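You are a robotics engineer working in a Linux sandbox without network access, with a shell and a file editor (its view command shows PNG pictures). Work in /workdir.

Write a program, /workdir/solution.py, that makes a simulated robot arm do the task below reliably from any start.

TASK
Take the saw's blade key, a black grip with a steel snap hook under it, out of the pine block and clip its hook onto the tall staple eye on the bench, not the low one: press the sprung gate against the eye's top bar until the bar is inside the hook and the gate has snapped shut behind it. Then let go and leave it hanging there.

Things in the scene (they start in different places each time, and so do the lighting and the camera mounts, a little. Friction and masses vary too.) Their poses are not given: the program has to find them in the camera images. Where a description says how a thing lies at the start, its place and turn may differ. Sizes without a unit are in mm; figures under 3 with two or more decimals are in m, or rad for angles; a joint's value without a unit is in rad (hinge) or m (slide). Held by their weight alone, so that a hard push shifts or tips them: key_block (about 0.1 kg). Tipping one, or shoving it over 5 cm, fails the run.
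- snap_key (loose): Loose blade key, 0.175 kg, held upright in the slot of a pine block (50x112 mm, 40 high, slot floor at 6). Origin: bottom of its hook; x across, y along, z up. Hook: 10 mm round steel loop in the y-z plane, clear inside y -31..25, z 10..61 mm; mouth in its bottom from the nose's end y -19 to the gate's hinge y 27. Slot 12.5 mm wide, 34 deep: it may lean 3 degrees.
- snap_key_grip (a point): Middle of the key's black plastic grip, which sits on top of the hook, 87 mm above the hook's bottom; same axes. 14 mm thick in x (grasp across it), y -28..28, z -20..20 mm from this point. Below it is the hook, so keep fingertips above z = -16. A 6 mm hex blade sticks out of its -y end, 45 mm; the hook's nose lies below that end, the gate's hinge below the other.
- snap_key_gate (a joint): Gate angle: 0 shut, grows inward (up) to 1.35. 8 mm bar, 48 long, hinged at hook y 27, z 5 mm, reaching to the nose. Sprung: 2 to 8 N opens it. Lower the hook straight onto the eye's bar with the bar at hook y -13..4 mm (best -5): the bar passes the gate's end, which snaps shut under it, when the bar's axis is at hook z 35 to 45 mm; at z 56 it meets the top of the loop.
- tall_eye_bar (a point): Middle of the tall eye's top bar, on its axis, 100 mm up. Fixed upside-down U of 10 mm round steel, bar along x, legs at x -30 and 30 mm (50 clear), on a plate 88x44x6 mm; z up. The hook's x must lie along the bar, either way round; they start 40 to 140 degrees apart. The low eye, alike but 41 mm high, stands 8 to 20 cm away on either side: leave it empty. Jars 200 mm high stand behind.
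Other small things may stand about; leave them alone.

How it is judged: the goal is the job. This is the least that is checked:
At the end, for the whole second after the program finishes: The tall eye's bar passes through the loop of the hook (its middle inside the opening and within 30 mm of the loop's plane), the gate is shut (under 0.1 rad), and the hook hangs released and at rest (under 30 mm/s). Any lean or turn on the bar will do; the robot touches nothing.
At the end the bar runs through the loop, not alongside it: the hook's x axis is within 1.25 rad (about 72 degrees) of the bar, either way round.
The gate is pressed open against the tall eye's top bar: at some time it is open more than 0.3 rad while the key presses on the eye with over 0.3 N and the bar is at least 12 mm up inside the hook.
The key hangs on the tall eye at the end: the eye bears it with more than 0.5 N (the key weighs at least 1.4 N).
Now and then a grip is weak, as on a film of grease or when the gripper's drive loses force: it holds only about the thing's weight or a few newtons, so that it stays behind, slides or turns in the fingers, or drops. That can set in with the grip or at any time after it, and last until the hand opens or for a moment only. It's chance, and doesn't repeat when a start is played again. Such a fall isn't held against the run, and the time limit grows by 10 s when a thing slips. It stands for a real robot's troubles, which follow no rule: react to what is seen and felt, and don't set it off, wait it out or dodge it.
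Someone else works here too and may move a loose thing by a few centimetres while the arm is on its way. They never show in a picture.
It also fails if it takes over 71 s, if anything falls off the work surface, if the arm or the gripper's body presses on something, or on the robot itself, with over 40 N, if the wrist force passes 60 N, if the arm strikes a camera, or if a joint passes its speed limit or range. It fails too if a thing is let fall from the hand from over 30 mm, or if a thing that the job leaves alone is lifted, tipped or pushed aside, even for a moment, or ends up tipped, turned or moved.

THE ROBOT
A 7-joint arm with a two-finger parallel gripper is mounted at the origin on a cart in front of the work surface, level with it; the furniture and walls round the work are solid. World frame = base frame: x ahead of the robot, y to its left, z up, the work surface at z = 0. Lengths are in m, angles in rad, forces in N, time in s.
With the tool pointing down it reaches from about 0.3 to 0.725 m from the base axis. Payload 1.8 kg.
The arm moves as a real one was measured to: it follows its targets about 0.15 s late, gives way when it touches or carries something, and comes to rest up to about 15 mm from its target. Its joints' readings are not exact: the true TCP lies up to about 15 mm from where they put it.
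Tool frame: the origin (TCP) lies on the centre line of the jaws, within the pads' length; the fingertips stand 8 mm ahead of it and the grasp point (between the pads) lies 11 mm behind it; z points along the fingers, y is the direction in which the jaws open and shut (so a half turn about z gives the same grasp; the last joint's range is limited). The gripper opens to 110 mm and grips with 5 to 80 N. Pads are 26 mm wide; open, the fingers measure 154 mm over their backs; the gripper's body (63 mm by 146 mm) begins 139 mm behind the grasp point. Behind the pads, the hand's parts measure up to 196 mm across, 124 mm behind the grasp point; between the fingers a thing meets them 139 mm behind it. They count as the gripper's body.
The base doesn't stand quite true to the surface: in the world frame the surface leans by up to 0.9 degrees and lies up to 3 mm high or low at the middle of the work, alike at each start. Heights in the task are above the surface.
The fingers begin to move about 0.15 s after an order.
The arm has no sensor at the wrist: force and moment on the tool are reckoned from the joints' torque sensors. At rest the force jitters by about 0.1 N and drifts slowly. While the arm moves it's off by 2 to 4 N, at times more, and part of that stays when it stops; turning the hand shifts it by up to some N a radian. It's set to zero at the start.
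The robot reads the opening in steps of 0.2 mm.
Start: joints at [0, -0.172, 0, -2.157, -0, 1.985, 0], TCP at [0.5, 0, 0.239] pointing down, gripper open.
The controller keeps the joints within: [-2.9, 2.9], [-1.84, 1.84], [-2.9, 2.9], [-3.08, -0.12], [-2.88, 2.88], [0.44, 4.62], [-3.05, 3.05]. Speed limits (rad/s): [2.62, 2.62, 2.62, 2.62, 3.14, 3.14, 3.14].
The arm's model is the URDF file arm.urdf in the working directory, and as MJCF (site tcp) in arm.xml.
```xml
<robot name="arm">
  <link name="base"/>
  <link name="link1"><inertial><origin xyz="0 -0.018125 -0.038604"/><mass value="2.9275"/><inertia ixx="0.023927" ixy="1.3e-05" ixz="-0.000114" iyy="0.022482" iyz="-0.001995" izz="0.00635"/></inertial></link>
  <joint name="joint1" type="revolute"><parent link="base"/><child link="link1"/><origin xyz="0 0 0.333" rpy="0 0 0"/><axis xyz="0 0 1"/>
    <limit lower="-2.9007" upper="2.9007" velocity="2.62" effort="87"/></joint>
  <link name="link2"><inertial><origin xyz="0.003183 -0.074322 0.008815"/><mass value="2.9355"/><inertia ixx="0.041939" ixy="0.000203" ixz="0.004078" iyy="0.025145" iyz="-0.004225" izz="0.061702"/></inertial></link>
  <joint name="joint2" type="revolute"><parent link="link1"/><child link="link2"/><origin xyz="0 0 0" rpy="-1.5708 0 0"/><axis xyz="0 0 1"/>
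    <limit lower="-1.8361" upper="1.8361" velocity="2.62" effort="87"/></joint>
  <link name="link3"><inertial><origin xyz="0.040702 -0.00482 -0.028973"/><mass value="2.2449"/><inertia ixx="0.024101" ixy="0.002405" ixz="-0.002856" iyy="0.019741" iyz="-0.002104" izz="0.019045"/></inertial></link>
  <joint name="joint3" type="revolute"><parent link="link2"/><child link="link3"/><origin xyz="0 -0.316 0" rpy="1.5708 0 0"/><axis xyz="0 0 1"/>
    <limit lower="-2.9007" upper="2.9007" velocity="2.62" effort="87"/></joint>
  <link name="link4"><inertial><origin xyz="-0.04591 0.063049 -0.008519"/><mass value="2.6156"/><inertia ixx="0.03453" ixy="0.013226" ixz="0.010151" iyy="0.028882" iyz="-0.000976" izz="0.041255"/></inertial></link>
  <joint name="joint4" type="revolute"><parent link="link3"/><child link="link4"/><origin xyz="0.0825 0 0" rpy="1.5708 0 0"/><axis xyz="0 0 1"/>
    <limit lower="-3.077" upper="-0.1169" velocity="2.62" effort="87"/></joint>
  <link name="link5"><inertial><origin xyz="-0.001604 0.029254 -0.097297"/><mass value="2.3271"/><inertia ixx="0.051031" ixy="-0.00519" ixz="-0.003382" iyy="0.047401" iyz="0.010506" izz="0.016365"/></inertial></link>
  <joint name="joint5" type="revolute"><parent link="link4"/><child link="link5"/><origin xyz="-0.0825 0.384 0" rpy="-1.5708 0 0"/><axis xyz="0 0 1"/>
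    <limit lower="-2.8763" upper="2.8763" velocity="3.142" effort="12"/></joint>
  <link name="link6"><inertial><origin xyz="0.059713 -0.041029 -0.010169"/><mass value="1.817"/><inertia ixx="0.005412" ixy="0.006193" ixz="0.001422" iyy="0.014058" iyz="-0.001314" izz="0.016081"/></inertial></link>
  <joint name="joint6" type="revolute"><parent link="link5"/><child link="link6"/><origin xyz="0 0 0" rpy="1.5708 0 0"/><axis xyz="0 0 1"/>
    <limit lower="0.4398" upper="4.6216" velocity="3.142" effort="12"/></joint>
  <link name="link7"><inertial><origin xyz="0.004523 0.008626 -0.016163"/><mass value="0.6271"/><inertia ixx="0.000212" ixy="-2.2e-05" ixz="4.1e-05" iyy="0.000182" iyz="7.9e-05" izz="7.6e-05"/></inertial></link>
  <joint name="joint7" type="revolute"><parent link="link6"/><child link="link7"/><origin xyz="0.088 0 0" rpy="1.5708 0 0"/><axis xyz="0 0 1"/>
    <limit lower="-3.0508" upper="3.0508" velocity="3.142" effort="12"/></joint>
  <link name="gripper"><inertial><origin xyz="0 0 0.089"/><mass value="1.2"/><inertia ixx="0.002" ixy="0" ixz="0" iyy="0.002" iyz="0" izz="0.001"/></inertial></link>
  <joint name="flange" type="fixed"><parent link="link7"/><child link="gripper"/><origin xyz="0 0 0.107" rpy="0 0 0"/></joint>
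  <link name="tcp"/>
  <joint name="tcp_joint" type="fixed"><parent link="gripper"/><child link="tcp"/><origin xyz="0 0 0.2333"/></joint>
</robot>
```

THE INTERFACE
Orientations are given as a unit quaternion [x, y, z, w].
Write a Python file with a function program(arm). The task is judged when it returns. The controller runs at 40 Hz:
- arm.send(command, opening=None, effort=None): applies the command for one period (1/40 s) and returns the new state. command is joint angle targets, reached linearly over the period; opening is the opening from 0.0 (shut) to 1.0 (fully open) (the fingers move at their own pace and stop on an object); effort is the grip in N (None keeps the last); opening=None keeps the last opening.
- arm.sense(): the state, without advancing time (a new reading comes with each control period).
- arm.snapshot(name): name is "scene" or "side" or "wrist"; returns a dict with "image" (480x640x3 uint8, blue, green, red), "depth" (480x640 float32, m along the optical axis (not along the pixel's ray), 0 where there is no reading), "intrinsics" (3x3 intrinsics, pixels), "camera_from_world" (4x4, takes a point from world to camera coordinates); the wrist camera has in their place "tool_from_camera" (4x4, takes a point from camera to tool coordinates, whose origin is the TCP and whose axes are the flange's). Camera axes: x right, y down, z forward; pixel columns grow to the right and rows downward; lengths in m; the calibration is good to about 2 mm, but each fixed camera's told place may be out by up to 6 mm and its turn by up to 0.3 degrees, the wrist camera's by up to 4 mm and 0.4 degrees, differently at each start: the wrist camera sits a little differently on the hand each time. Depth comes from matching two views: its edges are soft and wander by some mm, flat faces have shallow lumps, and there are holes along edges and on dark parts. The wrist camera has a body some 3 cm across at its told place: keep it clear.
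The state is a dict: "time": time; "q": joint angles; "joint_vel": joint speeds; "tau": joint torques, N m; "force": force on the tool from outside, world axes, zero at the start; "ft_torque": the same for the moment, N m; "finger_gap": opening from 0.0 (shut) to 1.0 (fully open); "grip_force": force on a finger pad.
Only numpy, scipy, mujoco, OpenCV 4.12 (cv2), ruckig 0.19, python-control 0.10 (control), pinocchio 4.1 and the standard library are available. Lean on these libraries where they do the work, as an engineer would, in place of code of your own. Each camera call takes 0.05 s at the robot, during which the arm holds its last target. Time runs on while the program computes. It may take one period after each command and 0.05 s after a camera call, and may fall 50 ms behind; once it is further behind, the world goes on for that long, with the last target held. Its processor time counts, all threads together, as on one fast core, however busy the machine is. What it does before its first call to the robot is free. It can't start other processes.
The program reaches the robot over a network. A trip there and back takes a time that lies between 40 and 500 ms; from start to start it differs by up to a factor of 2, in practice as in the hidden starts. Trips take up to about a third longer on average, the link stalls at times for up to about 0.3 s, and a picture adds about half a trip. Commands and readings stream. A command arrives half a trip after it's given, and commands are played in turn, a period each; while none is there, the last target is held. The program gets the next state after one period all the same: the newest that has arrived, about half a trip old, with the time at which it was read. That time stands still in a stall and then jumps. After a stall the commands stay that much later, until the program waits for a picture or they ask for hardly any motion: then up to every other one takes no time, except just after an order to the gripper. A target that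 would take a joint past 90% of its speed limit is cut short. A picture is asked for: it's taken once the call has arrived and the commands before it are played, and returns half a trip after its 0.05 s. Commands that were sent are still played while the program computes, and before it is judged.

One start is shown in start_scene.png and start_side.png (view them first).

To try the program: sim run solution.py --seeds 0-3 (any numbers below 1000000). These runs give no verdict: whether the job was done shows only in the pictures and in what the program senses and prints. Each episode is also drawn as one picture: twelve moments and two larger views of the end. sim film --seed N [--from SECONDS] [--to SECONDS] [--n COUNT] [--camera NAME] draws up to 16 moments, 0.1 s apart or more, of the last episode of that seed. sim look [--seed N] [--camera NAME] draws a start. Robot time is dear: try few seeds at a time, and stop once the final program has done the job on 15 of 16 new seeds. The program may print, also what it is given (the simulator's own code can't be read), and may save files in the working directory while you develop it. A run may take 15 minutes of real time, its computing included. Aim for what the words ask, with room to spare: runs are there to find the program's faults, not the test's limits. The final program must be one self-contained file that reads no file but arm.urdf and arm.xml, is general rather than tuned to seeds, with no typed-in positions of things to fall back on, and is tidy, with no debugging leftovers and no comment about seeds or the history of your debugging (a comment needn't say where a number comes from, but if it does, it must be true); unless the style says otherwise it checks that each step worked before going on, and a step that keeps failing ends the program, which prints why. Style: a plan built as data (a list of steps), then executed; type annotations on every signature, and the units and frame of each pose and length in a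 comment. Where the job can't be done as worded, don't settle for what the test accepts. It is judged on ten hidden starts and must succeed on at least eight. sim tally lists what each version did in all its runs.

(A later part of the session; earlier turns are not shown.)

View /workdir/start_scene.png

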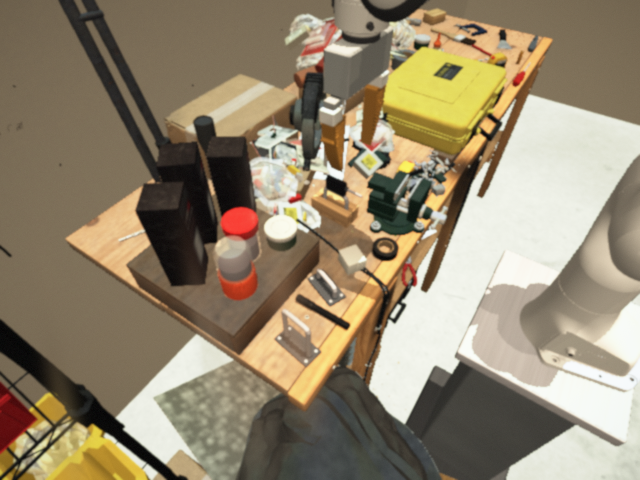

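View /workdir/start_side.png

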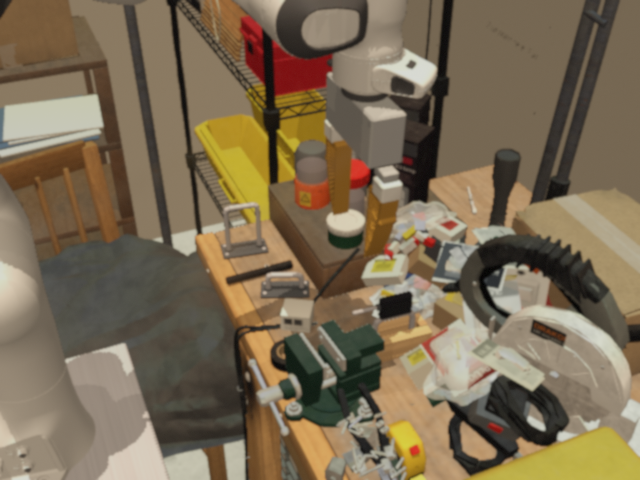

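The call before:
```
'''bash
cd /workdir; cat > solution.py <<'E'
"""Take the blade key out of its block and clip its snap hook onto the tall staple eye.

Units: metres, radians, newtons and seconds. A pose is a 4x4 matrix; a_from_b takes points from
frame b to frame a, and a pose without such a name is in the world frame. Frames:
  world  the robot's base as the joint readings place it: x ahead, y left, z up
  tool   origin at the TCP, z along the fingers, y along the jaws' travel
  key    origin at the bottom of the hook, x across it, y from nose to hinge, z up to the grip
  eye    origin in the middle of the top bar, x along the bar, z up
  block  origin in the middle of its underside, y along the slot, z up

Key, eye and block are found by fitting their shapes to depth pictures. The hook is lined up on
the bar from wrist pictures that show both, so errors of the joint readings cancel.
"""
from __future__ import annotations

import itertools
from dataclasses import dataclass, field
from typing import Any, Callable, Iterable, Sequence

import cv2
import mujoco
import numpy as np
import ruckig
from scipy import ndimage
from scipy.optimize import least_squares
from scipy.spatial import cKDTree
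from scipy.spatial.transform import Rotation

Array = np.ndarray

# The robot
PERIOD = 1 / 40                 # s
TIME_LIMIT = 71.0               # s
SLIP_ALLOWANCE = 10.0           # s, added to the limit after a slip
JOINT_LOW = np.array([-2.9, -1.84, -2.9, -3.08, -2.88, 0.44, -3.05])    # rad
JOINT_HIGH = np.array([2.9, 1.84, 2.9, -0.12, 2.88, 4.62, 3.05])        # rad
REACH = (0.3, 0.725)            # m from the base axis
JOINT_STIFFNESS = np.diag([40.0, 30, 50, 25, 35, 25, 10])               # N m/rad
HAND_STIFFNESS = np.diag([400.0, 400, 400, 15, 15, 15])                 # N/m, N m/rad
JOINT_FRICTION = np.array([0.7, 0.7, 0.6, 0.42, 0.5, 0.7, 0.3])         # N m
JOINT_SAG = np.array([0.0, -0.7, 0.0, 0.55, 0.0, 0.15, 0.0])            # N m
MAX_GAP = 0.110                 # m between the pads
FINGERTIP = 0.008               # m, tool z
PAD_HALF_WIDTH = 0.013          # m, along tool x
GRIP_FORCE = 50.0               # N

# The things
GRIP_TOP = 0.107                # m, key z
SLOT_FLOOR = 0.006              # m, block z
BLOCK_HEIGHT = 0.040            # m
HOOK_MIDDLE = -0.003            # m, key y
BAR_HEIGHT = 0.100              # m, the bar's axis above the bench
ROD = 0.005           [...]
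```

```text
import 2.8702728748321533
data/g0_0_1020.pkl key [521.6 -20.4   9.2] [-108.5    0.9   -0.2] (7.860117349788709, 0.7201779651795897) 3 [ 9.9 -7.  -1.6] 0.1 0.37
   key in block [-2.2 -2.2  5.7] [-0.6  1.1 -0.9] (33.442198404489524, 3.0561107621984043)
   pads [(2289, np.float64(-57.4)), (837, np.float64(52.4))]
   eye? [ 422.6  139.3 -243.4] [426.5 137.8  94.3] [-14.5   0.1   0.7] [25.7  0.8]
   eye? [ 569.3 -182.  -656.4] [ 559.6 -173.9   96.6] [-45.    0.3   0.5] [ 4.4 15.8]
   eye? [ 623.5  168.8 -814.4] [622.2 168.7  82.7] [-52.1   0.4   0.4] [1.  1.4]
   eye? [ 643.6  299.2 -827.2] [644.2 304.7  85.4] [-47.8   0.3   0.5] [0.8 2.6]
   eye? [ 687.5 -152.1 1994. ] [ 682.1 -148.    92.5] [126.2  -0.4  -0.4] [7.9 4.2]
   eye? [ 703.2  -85.7 -707.9] [694.2 -81.1  84.1] [-37.7   0.3   0.5] [0.5 0.6]
data/g0_1_1025.pkl key [528.7 -20.1  10.6] [-81.2  -1.1  -0.1] (8.174853724992946, 0.4609894027414928) 2 [10.2 -5.6 -0.3] 0.08 0.23
   key in block [ 2.4 -7.1  5.6] [-1.7 -0.7 -0.5] (33.6557842309924, 3.76617565836284)
   pads [(2207, np.float64(-54.6)), (1018, np.float64(55.2))]
   eye? [396.  172.7 210.6] [399.4 171.9 102.1] [13.7 -0.3  0.3] [27.2  1.3]
   eye? [514.7  -5.9 245.3] [514.8  -5.5 107. ] [ 7.6 -0.2  0.6] [6.4 4.7]
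   eye? [ 565.6 -180.8 -659. ] [ 559.1 -172.5  104.8] [-38.6   0.    0.4] [ 3.3 15.5]
   eye? [ 616.3  176.1 -760.9] [612.9 176.4  91.3] [-48.    0.1   0.4] [1.3 1.4]
   eye? [ 631.7  313.8 -697.9] [634.  318.2  98.3] [-44.9   0.1   0.4] [1.3 2.7]
   eye? [ 702.8  -86.6 2136. ] [697.3 -81.2  92.6] [135.4  -0.   -0.3] [1.  1.3]
data/g0_2_1021.pkl key [544.3 -13.7   9.2] [-110.5    0.4    0.4] (8.179746561446278, 0.2509168605953109) 2 [10.2 -3.2 -2.5] 0.06 0.21
   key in block [ 0.3 -4.4  6.2] [-3.   0.4 -0.2] (31.54149329977968, 5.065439753456777)
   pads [(2155, np.float64(-53.8)), (1058, np.float64(56.7))]
   eye? [ 427.3  329.2 -402.9] [433.3 326.7 105. ] [-24.9   0.4   0.5] [22.6  0.3]
   eye? [ 529.4   -5.3 -451. ] [527.5  -1.1 106.3] [-26.5   0.4   0.6] [3.2 4.1]
   eye? [ 611.5  174.6 -761. ] [610.1 172.9  88.8] [-48.2   0.5   0.3] [1.1 2. ]
   eye? [ 617.1  317.  -622.6] [619.6 322.2 106.9] [-37.4   0.4   0.4] [0.9 3.6]
   eye? [ 660.9  273.5 1936.3] [660.1 274.9 107.9] [116.5  -0.5  -0.2] [0.5 1.6]
data/g0_3_1023.pkl key [533.  -41.1   8.2] [-104.4    1.3    0.1] (7.713896959025434, 0.9825782707710806) 2 [ 12.1 -10.9  -4.4] 0.06 0.14
   key in block [-5.3 -3.8  5.9] [ 1.9  1.8 -0.7] (34.832739253331, 1.69076047223599)
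   pads [(2208, np.float64(-54.2)), (932, np.float64(56.0))]
   eye? [ 424.9  325.  -342.2] [428.8 320.6  95.7] [-20.8   0.    0.7] [21.8  1. ]
   eye? [  509.7  -174.  -1014.7] [ 517.7 -177.9   89.8] [-73.    0.6   0.4] [2.7 2.8]
   eye? [ 564.9 -180.2 -985.7] [ 554.6 -170.    94.1] [-59.5   0.5   0.5] [ 4.1 13.4]
   eye? [ 619.5  177.4 -819.3] [617.5 174.2  79.6] [-50.2   0.4   0.5] [0.9 2.2]
   eye? [ 631.1  316.2 -722. ] [632.1 319.5  97.5] [-49.5   0.4   0.5] [1.3 3.9]
   eye? [ 701.5  -87.2 -977.7] [696.5 -83.4  84.6] [-52.    0.4   0.5] [0.9 1. ]
data/g0_4_1055.pkl key [541.5 -18.6   8.1] [-100.1   -0.1    0.1] (8.121515211474179, 0.43951663702066385) 4 [11.7 -8.9 -3.6] 0.07 0.27
   key in block [ 1.4 -2.2  5.5] [-0.9  0.2 -0.8] (31.05727710835376, 6.131440917723298)
   pads [(2104, np.float64(-53.6)), (1017, np.float64(56.2))]
   eye? [ 427.6  236.7 -106.3] [432.3 236.2 102.3] [-9.4  0.1  0.3] [26.4  0.4]
   eye? [520.5  -4.5  14.6] [522.1  -1.4 107.3] [ 0.5 -0.   0.3] [4.5 7.8]
   eye? [ 624.   170.5 -806.1] [621.9 167.8  88.8] [-49.6   0.3   0.2] [1.1 1.4]
   eye? [ 635.2  311.6 -707.7] [636.5 315.3 101.8] [-49.7   0.3   0.2] [1.1 4. ]
   eye? [  683.1  -136.  -1076.3] [ 678.1 -134.   104.1] [-61.4   0.3   0.1] [3.3 9.9]
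   eye? [ 700.4  -85.1 -884.3] [696.4 -82.5  96. ] [-46.2   0.3   0.2] [1.  1.2]
data/g0_5_1052.pkl key [547.5 -43.9   5.7] [-90.2   1.2  -0. ] (8.427852451781218, 0.340490791247683) 4 [10.  -7.5 -5.6] 0.04 0.27
   key in block [-2.6 -0.8  5.7] [ 0.4  1.7 -0.5] (34.589562757356546, 2.4044952791594567)
   pads [(2195, np.float64(-54.7)), (994, np.float64(55.2))]
   eye? [ 431.7  295.4 -395.8] [429.6 294.6 103.2] [-20.5   0.3   0.6] [22.5  0.9]
   eye? [ 565.9 -182.7 -845.3] [ 556.  -175.4  103.4] [-53.4   0.3   0.2] [ 2.9 10.8]
   eye? [ 615.1  174.8 -739.6] [613.1 173.8  88.2] [-47.6   0.3   0.2] [0.9 1.3]
   eye? [ 641.3  299.7 -744.8] [643.  304.6  96.5] [-46.2   0.3   0.2] [1.3 3.3]
   eye? [  687.6  -156.6 -1033. ] [ 683.2 -156.6  103.4] [-49.3   0.3   0.2] [2.3 6. ]
eye0   eye [429.4 135.3 104.4] [-13.3  -0.8   0.2] (28.935127094607644, 0.20039196090433772) [13.5 -1.7 -1.2] [-120.7 -136.7   92.2] [94.9 -1.  -0.9]
eye1   eye [428.6 131.8 104.1] [-13.7  -0.8   0. ] (29.540014859911206, 0.13921478441533855) [14.8 -4.3 -1.6] [-117.1 -136.3   92. ] [94.4 -1.1 -1. ]
key1 [521.6 -21.7   8.7] [-106.2    0.1    0.2] [ -1.3  -0.7 158.5] [ 88.3  -0.1 179.9] (7.912420443420954, 0.368665695530516)
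key2 [520.4 -21.6   8.5] [-107.2   -1.1    0.1] [-1.8 -0.3 80. ] [  89.3    1.1 -179.8] (8.00098658427973, 0.030332454008979395)
key3 [ 2.   2.1 81. ] [  90.     3.9 -179.9] (3.8497923308427024, 0.0)
lift [ 2.6  2.  80.5] [  90.     2.5 -180. ] (4.044631203225524, 0.031619082660456835)
above [ 2.7  2.2 80.5] [  90.     2.6 -180. ] (4.038625610393105, 0.0)
above   eye [428.3 132.1 104.2] [-13.6  -0.8  -0. ] (19.336049256184133, 0.03575866688820445) [14.6 -4.2 -1.5] [  1.9  -8.6 -25.5] [-0.4 -0.7 -2.7]
in [ 2.8  1.9 80.5] [  90.     2.3 -180. ] (3.9810780827774863, 0.027491860439560728)
in   eye [427.2 134.9 103.9] [-13.3  -0.8   0.1] (19.247467670871146, 0.08555145827787242) [14.6 -1.8 -2.2] [ 3.2 -2.2 50.8] [-0.2 -0.3 -2.5]
tug [ 2.5  2.  80.8] [  90.     2.9 -180. ] (3.8800252802830144, 0.0)
tug   eye [428.2 133.5 104. ] [-13.7  -0.9   0.1] (15.381387732794481, 0.012708346767354297) [14.9 -3.4 -2. ] [ -7.3 -12.6  15. ] [-0.7  1.  -4.2]
in2 [ 2.6  2.2 80.6] [  90.     2.9 -180. ] (4.069041073563078, 0.013501475089658509)
in2   eye [427.2 135.1 103.8] [-13.6  -0.9   0.1] (18.7435838435348, 0.07464378523358567) [14.9 -1.9 -2.3] [ 2.9 -2.  52.8] [-0.4 -0.4 -3.2]
rel [ 3.2  6.  83.4] [  88.9    9.6 -178.4] (7.859589106019904, 0.6707593877476022)
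rel   eye [427.3 134.9 103.9] [-13.4  -0.8   0.1] (19.282898991652637, 0.061593923203500996) [14.6 -2.2 -2.2] [ 2.  -2.  56.4] [ -1.6   1.3 -10. ]
```

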